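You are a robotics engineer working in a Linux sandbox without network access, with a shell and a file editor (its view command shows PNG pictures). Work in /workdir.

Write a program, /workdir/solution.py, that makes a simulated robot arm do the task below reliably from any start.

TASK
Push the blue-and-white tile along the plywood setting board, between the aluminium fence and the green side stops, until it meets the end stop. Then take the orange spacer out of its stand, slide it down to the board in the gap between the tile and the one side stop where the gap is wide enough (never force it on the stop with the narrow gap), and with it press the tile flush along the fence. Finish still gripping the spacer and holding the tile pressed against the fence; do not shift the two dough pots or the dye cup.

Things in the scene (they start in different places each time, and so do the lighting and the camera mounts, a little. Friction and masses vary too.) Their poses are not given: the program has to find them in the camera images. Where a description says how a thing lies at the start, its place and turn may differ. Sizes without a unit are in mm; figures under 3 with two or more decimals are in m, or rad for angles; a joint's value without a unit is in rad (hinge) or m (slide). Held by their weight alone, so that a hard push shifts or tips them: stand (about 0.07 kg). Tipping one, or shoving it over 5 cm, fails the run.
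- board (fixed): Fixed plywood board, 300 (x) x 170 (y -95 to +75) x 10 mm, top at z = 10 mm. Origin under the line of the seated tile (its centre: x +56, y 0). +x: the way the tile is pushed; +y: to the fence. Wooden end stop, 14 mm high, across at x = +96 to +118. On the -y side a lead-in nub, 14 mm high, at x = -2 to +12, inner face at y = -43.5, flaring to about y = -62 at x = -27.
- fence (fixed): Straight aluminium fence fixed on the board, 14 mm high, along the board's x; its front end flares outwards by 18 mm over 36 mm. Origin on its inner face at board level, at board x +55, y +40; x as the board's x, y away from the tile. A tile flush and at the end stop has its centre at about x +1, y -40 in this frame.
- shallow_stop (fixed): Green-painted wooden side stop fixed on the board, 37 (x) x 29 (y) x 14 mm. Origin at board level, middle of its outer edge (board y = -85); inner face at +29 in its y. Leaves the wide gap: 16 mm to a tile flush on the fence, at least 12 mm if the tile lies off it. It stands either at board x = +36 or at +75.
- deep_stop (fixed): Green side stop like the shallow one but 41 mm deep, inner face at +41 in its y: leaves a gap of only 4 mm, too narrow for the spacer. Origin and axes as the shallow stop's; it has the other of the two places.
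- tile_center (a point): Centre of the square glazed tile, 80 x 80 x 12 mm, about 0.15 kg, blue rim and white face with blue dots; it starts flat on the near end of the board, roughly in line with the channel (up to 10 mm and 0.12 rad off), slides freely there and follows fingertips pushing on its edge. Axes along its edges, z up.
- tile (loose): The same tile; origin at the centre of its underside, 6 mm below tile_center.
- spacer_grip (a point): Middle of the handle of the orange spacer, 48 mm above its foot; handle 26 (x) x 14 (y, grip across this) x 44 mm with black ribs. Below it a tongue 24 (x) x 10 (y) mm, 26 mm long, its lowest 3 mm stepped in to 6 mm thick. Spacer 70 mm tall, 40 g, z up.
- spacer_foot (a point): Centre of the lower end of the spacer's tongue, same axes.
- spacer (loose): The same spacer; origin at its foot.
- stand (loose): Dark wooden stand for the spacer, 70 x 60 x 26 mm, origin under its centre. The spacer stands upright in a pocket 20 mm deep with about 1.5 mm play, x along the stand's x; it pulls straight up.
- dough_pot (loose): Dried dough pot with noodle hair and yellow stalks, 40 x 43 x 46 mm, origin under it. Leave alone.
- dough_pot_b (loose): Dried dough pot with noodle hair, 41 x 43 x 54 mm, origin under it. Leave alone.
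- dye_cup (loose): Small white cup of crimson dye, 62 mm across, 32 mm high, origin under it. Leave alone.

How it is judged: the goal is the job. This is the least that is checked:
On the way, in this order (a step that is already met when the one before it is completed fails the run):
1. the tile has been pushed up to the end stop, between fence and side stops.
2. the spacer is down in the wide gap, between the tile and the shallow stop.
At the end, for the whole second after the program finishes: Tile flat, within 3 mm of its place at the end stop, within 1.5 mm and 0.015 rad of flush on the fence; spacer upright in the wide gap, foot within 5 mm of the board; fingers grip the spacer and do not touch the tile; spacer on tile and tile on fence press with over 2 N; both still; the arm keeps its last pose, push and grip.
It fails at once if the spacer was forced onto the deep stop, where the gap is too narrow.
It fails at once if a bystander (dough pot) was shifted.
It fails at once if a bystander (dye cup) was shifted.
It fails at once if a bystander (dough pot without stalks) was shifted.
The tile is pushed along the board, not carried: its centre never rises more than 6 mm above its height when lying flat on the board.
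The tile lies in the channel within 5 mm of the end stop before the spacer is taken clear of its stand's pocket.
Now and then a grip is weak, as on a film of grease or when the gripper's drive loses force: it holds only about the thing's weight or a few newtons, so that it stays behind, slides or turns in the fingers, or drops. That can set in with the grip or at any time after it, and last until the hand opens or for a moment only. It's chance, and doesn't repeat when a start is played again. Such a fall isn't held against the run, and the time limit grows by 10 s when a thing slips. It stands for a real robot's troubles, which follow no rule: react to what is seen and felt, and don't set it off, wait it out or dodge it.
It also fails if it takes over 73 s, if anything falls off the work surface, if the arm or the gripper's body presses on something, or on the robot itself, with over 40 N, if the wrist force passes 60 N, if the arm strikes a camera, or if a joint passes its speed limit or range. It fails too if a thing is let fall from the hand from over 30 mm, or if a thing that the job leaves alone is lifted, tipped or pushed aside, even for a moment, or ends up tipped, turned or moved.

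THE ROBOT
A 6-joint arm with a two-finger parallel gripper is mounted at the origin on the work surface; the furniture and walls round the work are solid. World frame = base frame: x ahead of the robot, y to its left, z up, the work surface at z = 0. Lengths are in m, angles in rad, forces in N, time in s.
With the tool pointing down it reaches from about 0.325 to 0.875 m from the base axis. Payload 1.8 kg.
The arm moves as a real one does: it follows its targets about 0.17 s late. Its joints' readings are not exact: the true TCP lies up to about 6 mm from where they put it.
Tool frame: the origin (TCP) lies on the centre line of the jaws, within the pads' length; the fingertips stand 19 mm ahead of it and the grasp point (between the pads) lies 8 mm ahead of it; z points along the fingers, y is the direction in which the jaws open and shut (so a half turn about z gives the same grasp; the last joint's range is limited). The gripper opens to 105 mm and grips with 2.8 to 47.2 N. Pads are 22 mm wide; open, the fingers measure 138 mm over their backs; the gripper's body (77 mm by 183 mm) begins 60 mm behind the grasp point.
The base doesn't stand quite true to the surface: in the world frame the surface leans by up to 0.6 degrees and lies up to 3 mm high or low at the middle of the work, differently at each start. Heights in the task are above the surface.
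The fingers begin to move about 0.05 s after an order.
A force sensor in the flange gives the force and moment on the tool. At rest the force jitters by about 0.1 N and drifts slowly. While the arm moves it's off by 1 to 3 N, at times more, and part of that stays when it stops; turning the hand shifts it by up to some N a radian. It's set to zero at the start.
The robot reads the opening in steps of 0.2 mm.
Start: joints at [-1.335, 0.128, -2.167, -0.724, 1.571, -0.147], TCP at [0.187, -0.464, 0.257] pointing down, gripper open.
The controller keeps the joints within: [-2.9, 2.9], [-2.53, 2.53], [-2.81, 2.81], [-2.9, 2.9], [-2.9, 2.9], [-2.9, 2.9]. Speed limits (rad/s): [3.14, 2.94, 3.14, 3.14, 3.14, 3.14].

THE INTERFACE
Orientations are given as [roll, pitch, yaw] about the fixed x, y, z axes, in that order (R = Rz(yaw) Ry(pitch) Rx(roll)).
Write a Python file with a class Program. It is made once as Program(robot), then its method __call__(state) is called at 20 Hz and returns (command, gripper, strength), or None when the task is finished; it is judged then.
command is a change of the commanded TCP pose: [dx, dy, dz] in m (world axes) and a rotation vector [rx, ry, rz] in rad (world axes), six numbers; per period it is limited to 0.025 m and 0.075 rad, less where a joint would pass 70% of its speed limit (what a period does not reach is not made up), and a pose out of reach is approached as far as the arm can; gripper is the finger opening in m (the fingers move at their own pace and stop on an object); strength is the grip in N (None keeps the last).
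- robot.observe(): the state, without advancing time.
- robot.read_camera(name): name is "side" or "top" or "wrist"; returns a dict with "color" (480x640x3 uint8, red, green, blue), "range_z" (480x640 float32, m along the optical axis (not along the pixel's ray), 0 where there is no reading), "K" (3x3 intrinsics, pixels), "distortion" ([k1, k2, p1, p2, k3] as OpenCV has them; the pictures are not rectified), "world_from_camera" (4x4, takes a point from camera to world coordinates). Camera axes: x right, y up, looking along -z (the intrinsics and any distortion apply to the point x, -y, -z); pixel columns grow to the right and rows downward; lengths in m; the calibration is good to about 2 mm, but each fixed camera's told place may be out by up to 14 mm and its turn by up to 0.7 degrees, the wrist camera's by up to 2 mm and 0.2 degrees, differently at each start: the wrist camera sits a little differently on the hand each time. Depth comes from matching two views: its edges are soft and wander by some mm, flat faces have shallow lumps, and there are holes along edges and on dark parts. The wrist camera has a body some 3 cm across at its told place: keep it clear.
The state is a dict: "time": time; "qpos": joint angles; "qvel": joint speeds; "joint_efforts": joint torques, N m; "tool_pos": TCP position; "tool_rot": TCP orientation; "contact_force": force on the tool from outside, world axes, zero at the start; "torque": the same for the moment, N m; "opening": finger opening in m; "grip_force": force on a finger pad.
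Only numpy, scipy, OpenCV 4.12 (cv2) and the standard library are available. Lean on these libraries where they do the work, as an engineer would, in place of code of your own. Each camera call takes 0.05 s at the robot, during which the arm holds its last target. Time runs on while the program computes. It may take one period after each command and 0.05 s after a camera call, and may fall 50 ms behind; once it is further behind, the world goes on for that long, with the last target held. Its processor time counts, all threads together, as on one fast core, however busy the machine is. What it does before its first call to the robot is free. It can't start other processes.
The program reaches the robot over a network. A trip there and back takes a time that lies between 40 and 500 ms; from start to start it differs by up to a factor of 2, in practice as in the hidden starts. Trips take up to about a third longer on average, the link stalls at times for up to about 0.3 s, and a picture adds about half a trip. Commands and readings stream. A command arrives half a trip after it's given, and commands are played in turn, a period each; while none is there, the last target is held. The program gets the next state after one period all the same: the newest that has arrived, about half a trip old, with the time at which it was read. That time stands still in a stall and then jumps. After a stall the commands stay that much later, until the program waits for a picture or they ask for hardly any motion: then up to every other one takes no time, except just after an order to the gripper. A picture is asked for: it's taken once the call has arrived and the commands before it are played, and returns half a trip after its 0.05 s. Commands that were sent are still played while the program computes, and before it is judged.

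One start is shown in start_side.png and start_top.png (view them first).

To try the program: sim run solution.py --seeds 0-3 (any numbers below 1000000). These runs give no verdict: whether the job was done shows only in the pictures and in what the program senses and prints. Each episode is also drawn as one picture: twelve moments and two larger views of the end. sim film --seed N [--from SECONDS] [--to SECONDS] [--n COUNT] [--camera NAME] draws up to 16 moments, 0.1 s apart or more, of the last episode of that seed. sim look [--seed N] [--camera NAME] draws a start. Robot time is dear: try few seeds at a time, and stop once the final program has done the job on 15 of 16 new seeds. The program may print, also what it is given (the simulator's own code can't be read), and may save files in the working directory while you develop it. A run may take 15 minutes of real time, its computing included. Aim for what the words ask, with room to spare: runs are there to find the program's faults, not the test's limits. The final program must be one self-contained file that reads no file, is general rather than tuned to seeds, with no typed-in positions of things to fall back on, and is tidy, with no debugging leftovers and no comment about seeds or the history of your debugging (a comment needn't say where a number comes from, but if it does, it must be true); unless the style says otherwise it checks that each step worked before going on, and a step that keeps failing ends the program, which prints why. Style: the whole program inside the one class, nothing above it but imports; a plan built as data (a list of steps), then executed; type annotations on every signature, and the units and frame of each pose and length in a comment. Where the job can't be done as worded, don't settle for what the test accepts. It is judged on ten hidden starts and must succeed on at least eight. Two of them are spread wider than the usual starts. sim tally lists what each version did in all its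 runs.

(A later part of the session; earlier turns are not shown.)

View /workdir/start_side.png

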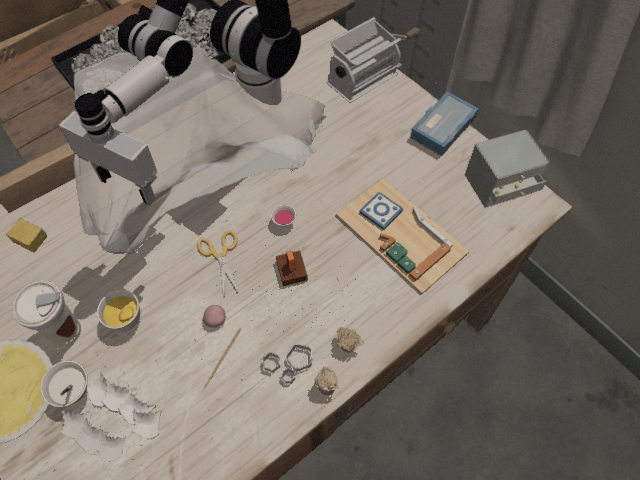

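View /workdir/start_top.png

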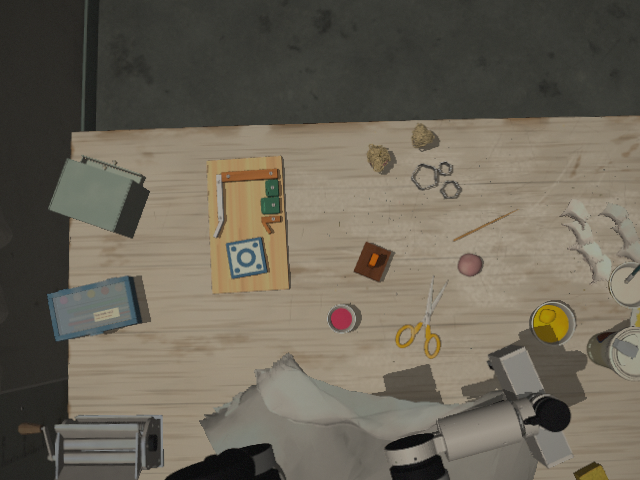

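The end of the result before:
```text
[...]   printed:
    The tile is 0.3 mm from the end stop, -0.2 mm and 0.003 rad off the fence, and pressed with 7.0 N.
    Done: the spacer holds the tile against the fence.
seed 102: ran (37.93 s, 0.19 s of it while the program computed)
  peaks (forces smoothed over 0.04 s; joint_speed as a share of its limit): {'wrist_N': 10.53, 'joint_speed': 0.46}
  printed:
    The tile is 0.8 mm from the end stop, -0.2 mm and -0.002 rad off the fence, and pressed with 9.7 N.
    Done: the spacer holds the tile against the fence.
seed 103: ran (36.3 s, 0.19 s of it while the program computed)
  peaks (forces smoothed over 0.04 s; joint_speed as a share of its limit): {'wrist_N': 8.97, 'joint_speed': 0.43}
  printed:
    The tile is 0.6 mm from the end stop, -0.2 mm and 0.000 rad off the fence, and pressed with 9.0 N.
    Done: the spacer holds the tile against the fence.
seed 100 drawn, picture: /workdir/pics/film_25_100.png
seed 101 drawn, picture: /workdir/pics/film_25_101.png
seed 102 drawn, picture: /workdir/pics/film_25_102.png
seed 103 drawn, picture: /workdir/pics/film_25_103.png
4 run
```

```bash
cd /workdir; sim run solution.py --seeds 104-109 | grep -v drawn
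```

```text
seed 104: ran (39.69 s, 0.22 s of it while the program computed)
  peaks (forces smoothed over 0.04 s; joint_speed as a share of its limit): {'wrist_N': 9.62, 'joint_speed': 0.41}
  printed:
    The tile is 0.4 mm from the end stop, -0.3 mm and 0.002 rad off the fence, and pressed with 7.3 N.
    Done: the spacer holds the tile against the fence.
seed 105: ran (38.01 s, 0.17 s of it while the program computed)
  peaks (forces smoothed over 0.04 s; joint_speed as a share of its limit): {'wrist_N': 11.13, 'joint_speed': 0.42}
  printed:
    The tile is 0.7 mm from the end stop, -0.2 mm and 0.000 rad off the fence, and pressed with 7.0 N.
    Done: the spacer holds the tile against the fence.
seed 106: ran (38.32 s, 0.12 s of it while the program computed)
  peaks (forces smoothed over 0.04 s; joint_speed as a share of its limit): {'wrist_N': 10.25, 'joint_speed': 0.39}
  printed:
    The tile is 0.0 mm from the end stop, -0.2 mm and 0.006 rad off the fence, and pressed with 6.7 N.
    Done: the spacer holds the tile against the fence.
seed 107: ran (37.68 s, 0.13 s of it while the program computed)
  peaks (forces smoothed over 0.04 s; joint_speed as a share of its limit): {'wrist_N': 10.62, 'joint_speed': 0.4}
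  printed:
    The tile is 0.4 mm from the end stop, -0.4 mm and -0.002 rad off the fence, and pressed with 9.2 N.
    Done: the spacer holds the tile against the fence.
seed 108: ran (39.61 s, 0.07 s of it while the program computed)
  peaks (forces smoothed over 0.04 s; joint_speed as a share of its limit): {'wrist_N': 10.27, 'joint_speed': 0.39}
  printed:
    The tile is 0.9 mm from the end stop, -0.2 mm and -0.003 rad off the fence, and pressed with 7.3 N.
    Done: the spacer holds the tile against the fence.
seed 109: ran (40.46 s, 0.12 s of it while the program computed)
  peaks (forces smoothed over 0.04 s; joint_speed as a share of its limit): {'wrist_N': 9.63, 'joint_speed': 0.48}
  printed:
    23.6 s, take spacer: the grip is weak
    The tile is 0.4 mm from the end stop, -0.4 mm and -0.002 rad off the fence, and pressed with 6.9 N.
    Done: the spacer holds the tile against the fence.
6 run
```

```bash
cd /workdir; sim run solution.py --seeds 110-115 | grep -v drawn; python3 - <<'E'
import cv2,glob,numpy as np
ims=[]
for s in range(100,116):
    i=cv2.imread(glob.glob(f'pics/film_*_{s}.png')[0])[675:];i=cv2.resize(i,(660,248),interpolation=cv2.INTER_AREA);cv2.putText(i,str(s),(5,240),0,.7,(0,255,255),2);ims.append(i)
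ims+=[ims[0]*0]*2
cv2.imwrite('m.png',np.vstack([np.hstack(ims[i:i+3]) for i in range(0,18,3)]))
E
```

View /workdir/m.png

```text
seed 110: ran (39.23 s, 0.05 s of it while the program computed)
  peaks (forces smoothed over 0.04 s; joint_speed as a share of its limit): {'wrist_N': 10.84, 'joint_speed': 0.34}
  printed:
    The tile is 0.5 mm from the end stop, -0.2 mm and 0.003 rad off the fence, and pressed with 6.1 N.
    Done: the spacer holds the tile against the fence.
seed 111: ran (34.76 s)
  peaks (forces smoothed over 0.04 s; joint_speed as a share of its limit): {'wrist_N': 9.28, 'joint_speed': 0.36}
  printed:
    The tile is 0.6 mm from the end stop, -0.4 mm and 0.002 rad off the fence, and pressed with 6.8 N.
    Done: the spacer holds the tile against the fence.
seed 112: ran (39.52 s, 0.05 s of it while the program computed)
  peaks (forces smoothed over 0.04 s; joint_speed as a share of its limit): {'wrist_N': 11.09, 'joint_speed': 0.4}
  printed:
    The tile is 0.5 mm from the end stop, -0.2 mm and -0.003 rad off the fence, and pressed with 5.3 N.
    Done: the spacer holds the tile against the fence.
seed 113: ran (40.27 s, 0.12 s of it while the program computed)
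  peaks (forces smoothed over 0.04 s; joint_speed as a share of its limit): {'wrist_N': 10.04, 'joint_speed': 0.37}
  printed:
    The tile is 0.9 mm from the end stop, -0.2 mm and -0.006 rad off the fence, and pressed with 7.0 N.
    Done: the spacer holds the tile against the fence.
seed 114: ran (38.22 s, 0.07 s of it while the program computed)
  peaks (forces smoothed over 0.04 s; joint_speed as a share of its limit): {'wrist_N': 9.82, 'joint_speed': 0.37}
  printed:
    The tile is 0.5 mm from the end stop, -0.2 mm and -0.000 rad off the fence, and pressed with 7.2 N.
    Done: the spacer holds the tile against the fence.
seed 115: ran (42.34 s, 0.13 s of it while the program computed)
  peaks (forces smoothed over 0.04 s; joint_speed as a share of its limit): {'wrist_N': 10.04, 'joint_speed': 0.42}
  printed:
    24.6 s, take spacer: the grip is weak
    The tile is 0.4 mm from the end stop, -0.3 mm and 0.001 rad off the fence, and pressed with 9.1 N.
    Done: the spacer holds the tile against the fence.
6 run
```

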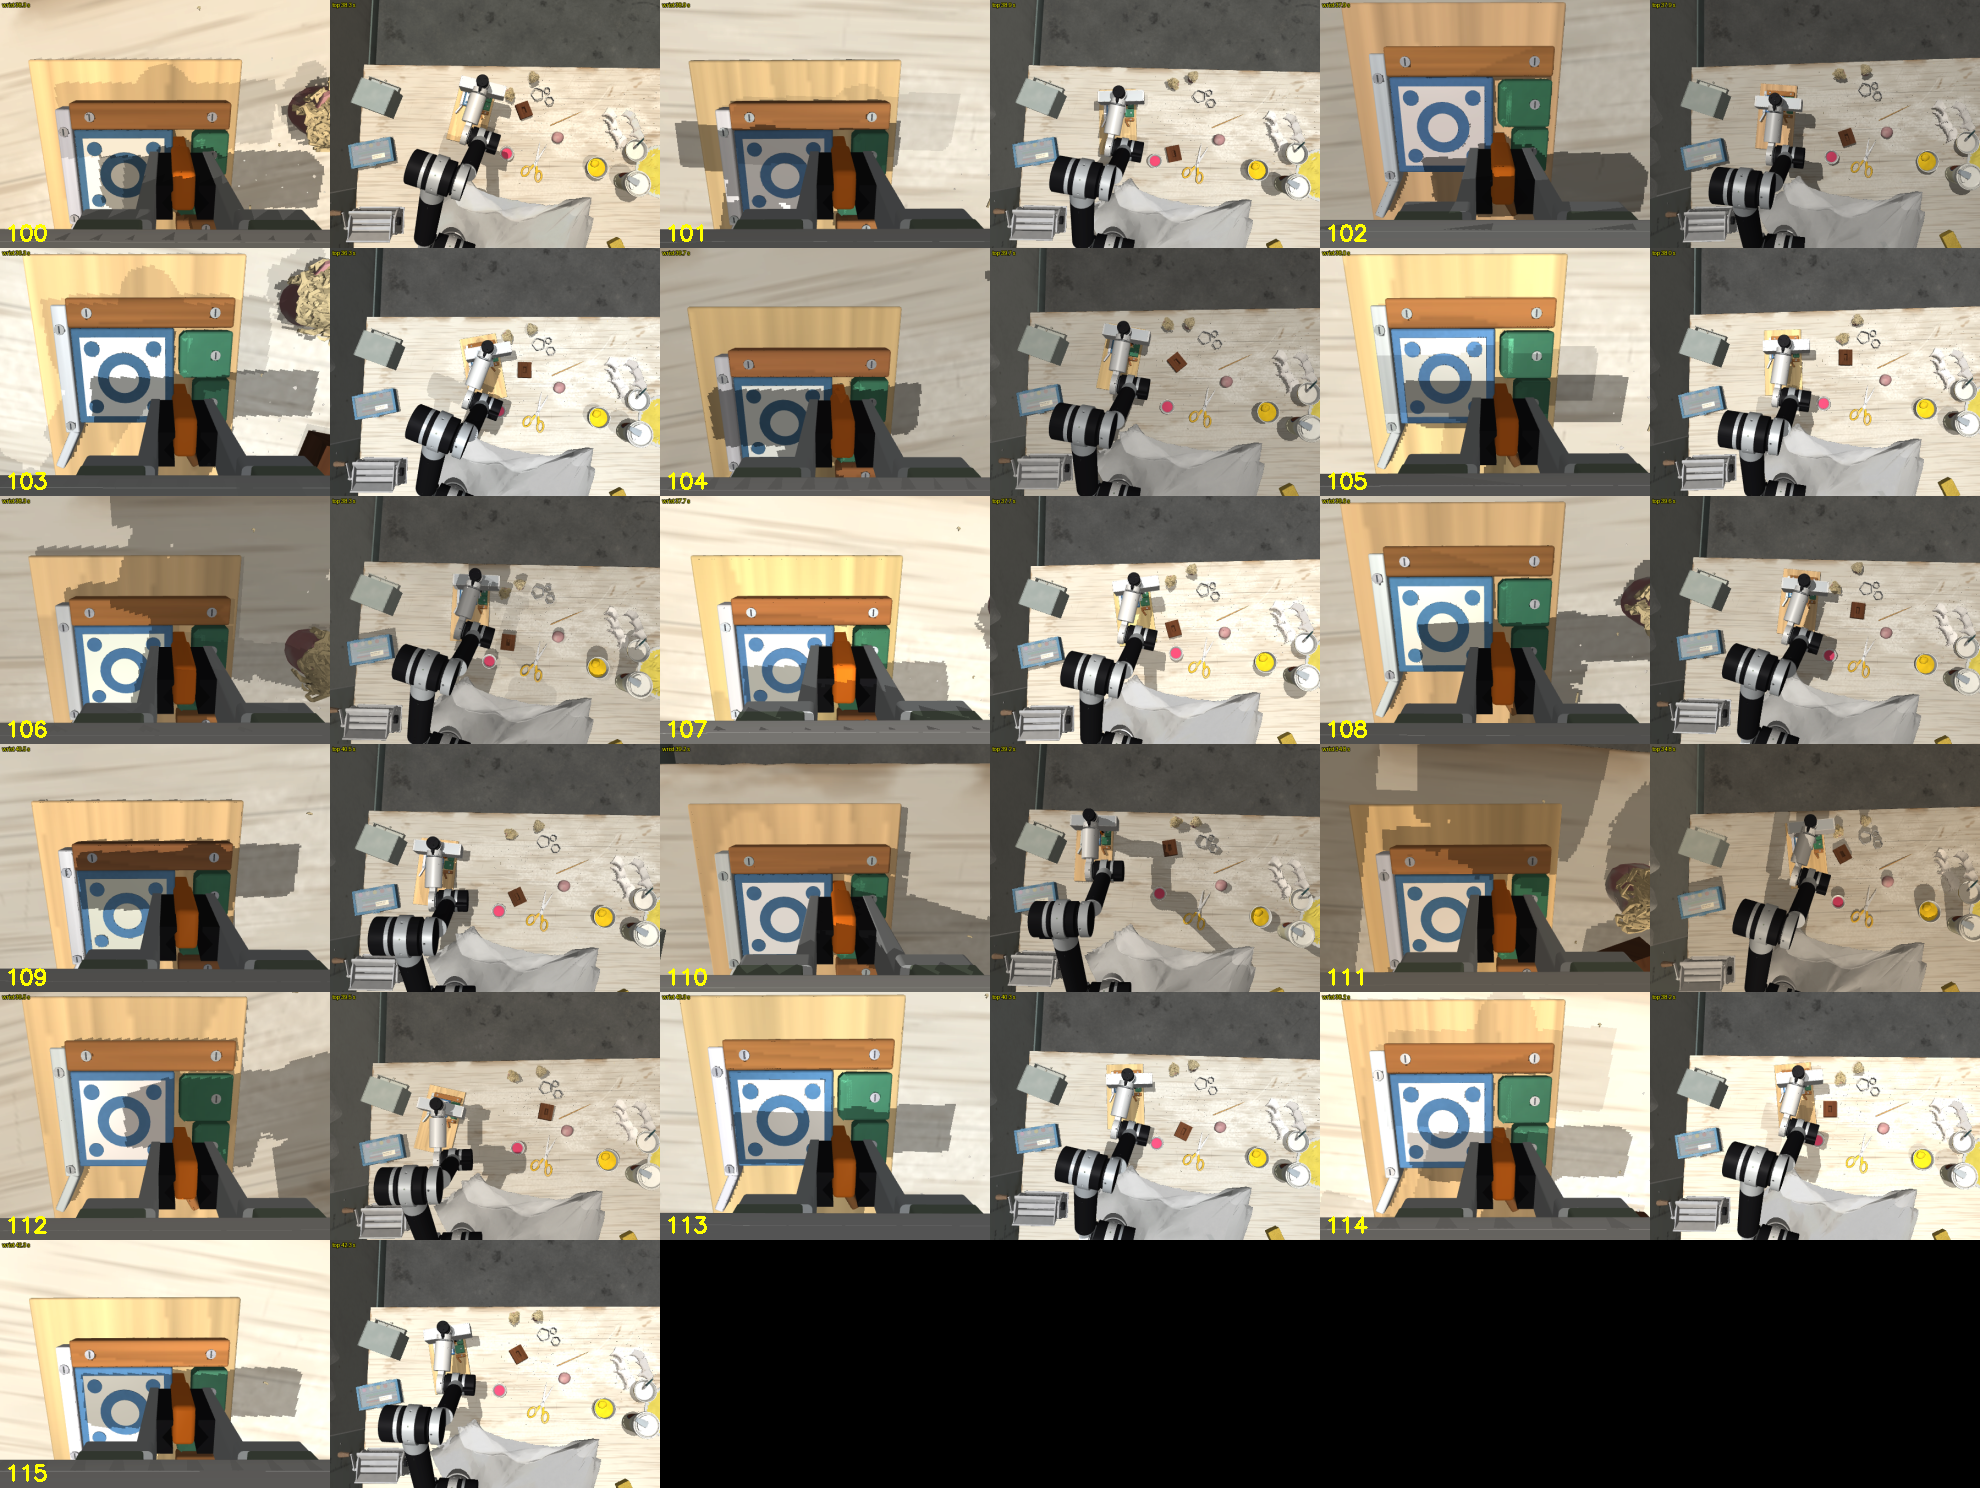

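```bash
cd /workdir; python3 - <<'E'
import cv2,glob,numpy as np,subprocess,ast
rows=[]
for s in (100,103,106,108,111):
    a=cv2.imread(subprocess.run(f'sim look --seed {s} --camera top',shell=True,capture_output=True,text=True).stdout.split()[-1])
    b=cv2.resize(cv2.imread(glob.glob(f'pics/film_*_{s}.png')[0])[675:,600:],(640,480))
    c=[cv2.resize(i[100:350,290:450],None,fx=1.8,fy=1.8) for i in (a,b)]
    rows.append(np.vstack(c+[cv2.absdiff(*c)*2]))
cv2.imwrite('m.png',np.hstack(rows))
src=open('solution.py').read();t=ast.parse(src)
print([type(n).__name__ for n in t.body])
for n in ast.walk(t):
    if isinstance(n,ast.Lambda):print('lambda')
    if isinstance(n,ast.FunctionDef):
        if n.returns is None or any(a.annotation is None and a.arg not in('self','cls') for a in n.args.args):print('unannotated',n.name)
        if src.count(n.name)<2 and not n.name.startswith('__'):print('unused',n.name)
for n in t.body[-1].body:
    if isinstance(n,ast.Assign) and src.count(n.targets[0].id)<2:print('unused',n.targets[0].id)
E
grep -n -i "seed\|open(\|debug\|pickle" solution.py; sim tally
```

View /workdir/m.png

```text
['ImportFrom', 'ImportFrom', 'ImportFrom', 'ImportFrom', 'Import', 'Import', 'ImportFrom', 'ImportFrom', 'ClassDef']
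version 1, dev/probe0.py: 2 runs, on seeds 4,6; peak wrist force 0 N, highest fall 0 mm, largest shift of a thing to be left alone 0 mm
version 2, dev/probe1.py: 2 runs, on seeds 1,6; peak wrist force 52 N, highest fall 0 mm, largest shift of a thing to be left alone 0 mm
version 3, dev/logged.py: 2 runs, on seeds 0-1; peak wrist force 10 N, highest fall 0 mm, largest shift of a thing to be left alone 0 mm
version 4, dev/quiet.py: 6 runs, on seeds 2-7; peak wrist force 12 N, highest fall 0 mm, largest shift of a thing to be left alone 0 mm
version 5, dev/logged.py: 2 runs, on seeds 3,6; peak wrist force 11 N, highest fall 0 mm, largest shift of a thing to be left alone 1 mm
version 6, dev/quiet.py: 1 runs, on seeds 8; peak wrist force 11 N, highest fall 0 mm, largest shift of a thing to be left alone 0 mm
version 7, dev/drop.py: 2 runs, on seeds 9-10; peak wrist force 10 N, highest fall 34 mm, largest shift of a thing to be left alone 0 mm
version 8, dev/drop.py: 3 runs, on seeds 11-13; peak wrist force 10 N, highest fall 39 mm, largest shift of a thing to be left alone 1 mm
version 9, dev/lean.py: 1 runs, on seeds 14; peak wrist force 11 N, highest fall 0 mm, largest shift of a thing to be left alone 0 mm
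version 10, solution.py as it stands: 16 runs, on seeds 100-115; peak wrist force 11 N, highest fall 4 mm, largest shift of a thing to be left alone 2 mm
```

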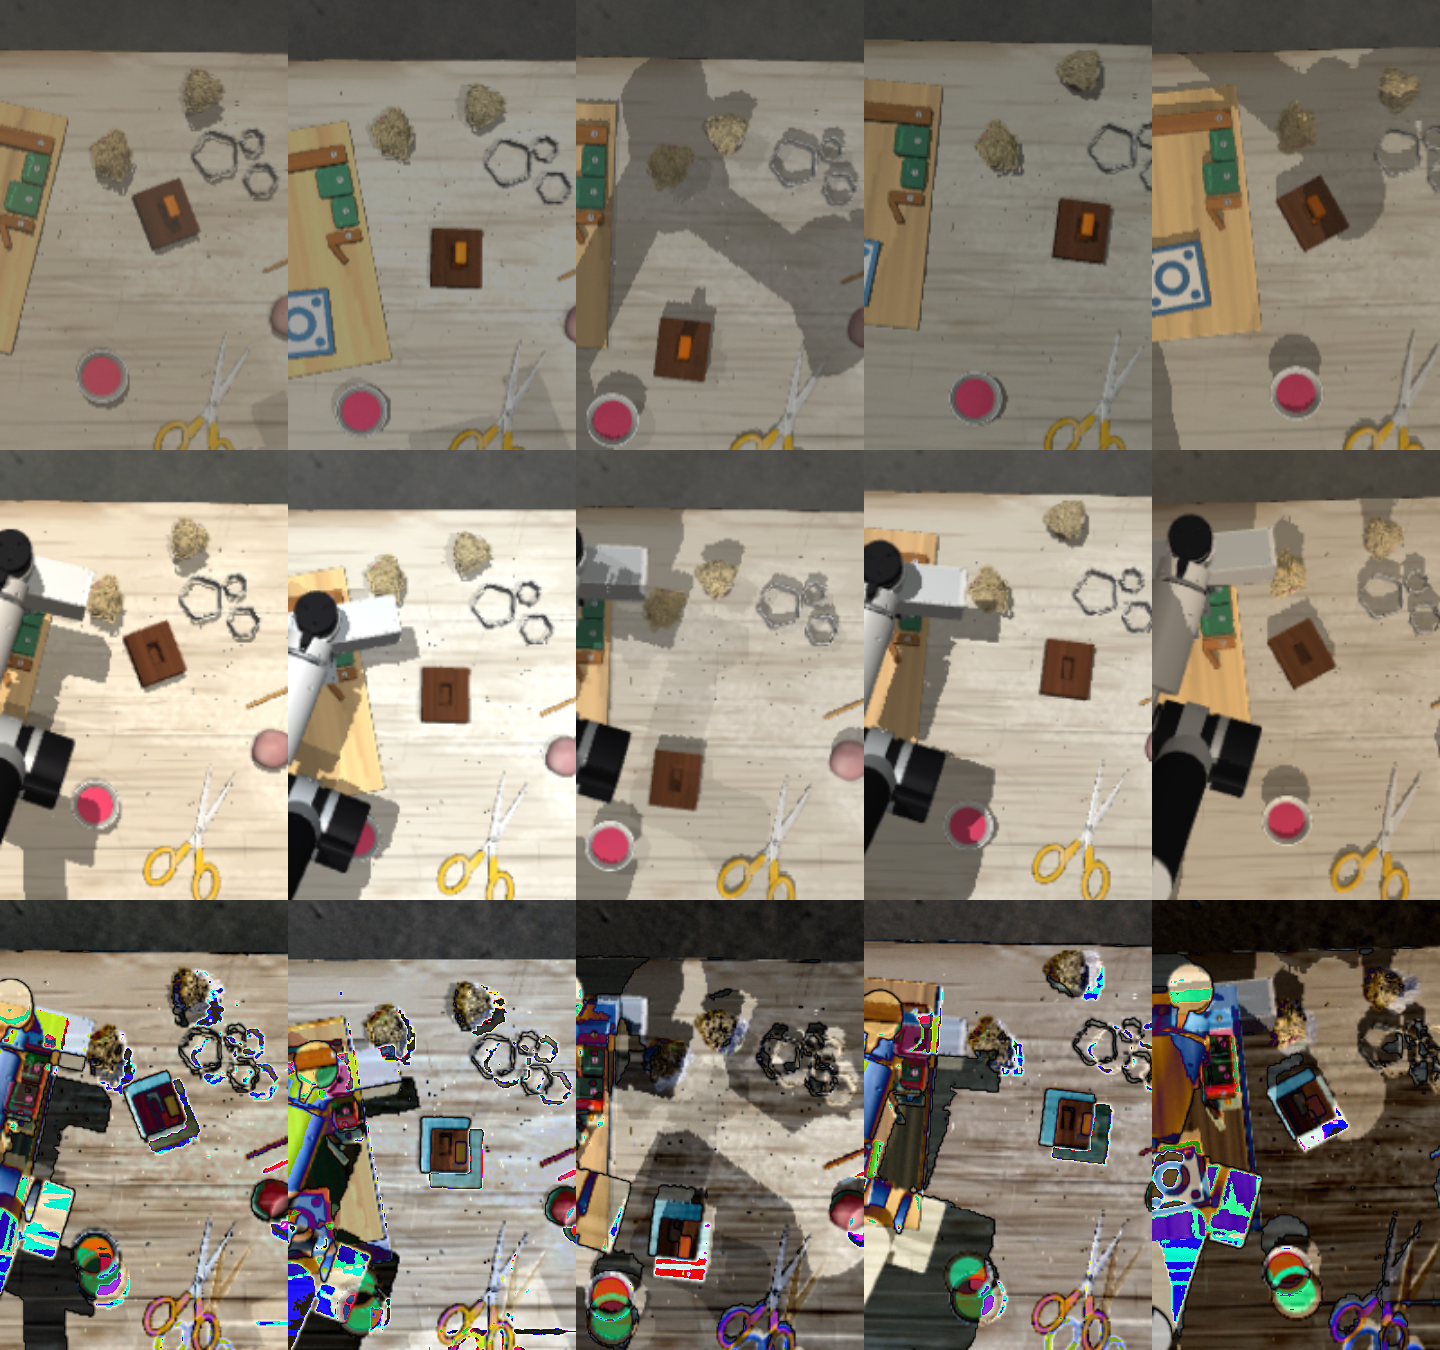

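```bash
cd /workdir; cat > dev/shift.py <<'E'
import cv2,numpy as np,subprocess
out=[]
for s in range(100,116):
    fn=subprocess.run(f'sim film --seed {s} --from 0 --to 33 --n 2 --camera top',shell=True,capture_output=True,text=True).stdout.split()[-1]
    i=cv2.imread(fn);print(s,fn,i.shape)
E
python3 dev/shift.py
```

```text
100 /workdir/pics/part_1_100.png (450, 1200, 3)
101 /workdir/pics/part_2_101.png (450, 1200, 3)
102 /workdir/pics/part_3_102.png (450, 1200, 3)
103 /workdir/pics/part_4_103.png (450, 1200, 3)
104 /workdir/pics/part_5_104.png (450, 1200, 3)
105 /workdir/pics/part_6_105.png (450, 1200, 3)
106 /workdir/pics/part_7_106.png (450, 1200, 3)
107 /workdir/pics/part_8_107.png (450, 1200, 3)
108 /workdir/pics/part_9_108.png (450, 1200, 3)
109 /workdir/pics/part_10_109.png (450, 1200, 3)
110 /workdir/pics/part_11_110.png (450, 1200, 3)
111 /workdir/pics/part_12_111.png (450, 1200, 3)
112 /workdir/pics/part_13_112.png (450, 1200, 3)
113 /workdir/pics/part_14_113.png (450, 1200, 3)
114 /workdir/pics/part_15_114.png (450, 1200, 3)
115 /workdir/pics/part_16_115.png (450, 1200, 3)
```

```bash
cd /workdir; python3 - <<'E'
import cv2,numpy as np,glob
ims=[]
for s in range(100,116):
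    i=cv2.imread(glob.glob(f'pics/part_*_{s}.png')[0]);a,b=i[:,:600],i[:,600:]
    a,b=[x[100:320,275:415] for x in(a,b)]
    d=cv2.absdiff(a,b).max(2);o=(a*.7).astype(np.uint8);o[d>14]=(0,0,255)
    o=cv2.resize(o,None,fx=2,fy=2,interpolation=cv2.INTER_NEAREST);cv2.putText(o,str(s),(215,430),0,.7,(0,255,255),2);ims.append(o)
ims+=[ims[0]*0]*2
cv2.imwrite('m.png',np.vstack([np.hstack(ims[i:i+6]) for i in range(0,18,6)]))
E
```

View /workdir/m.png

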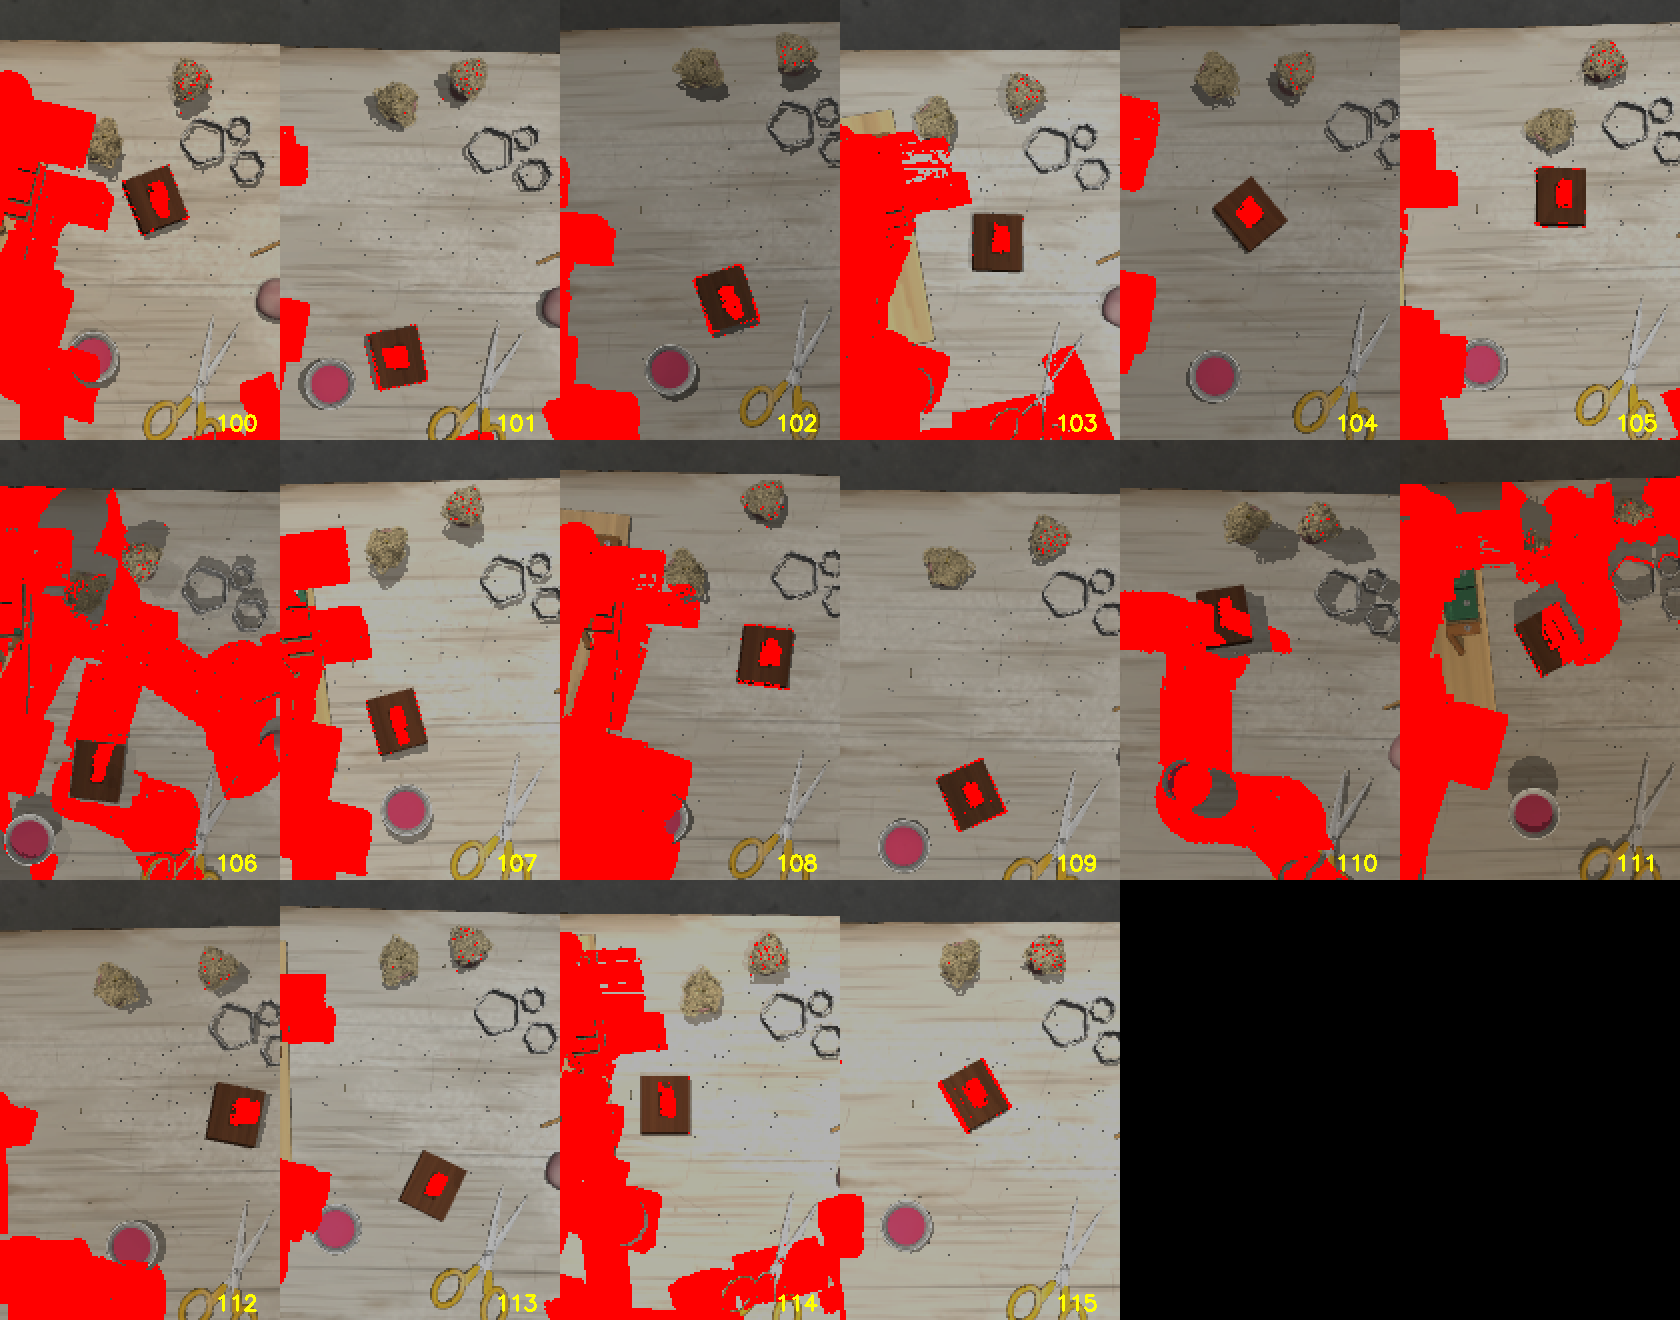

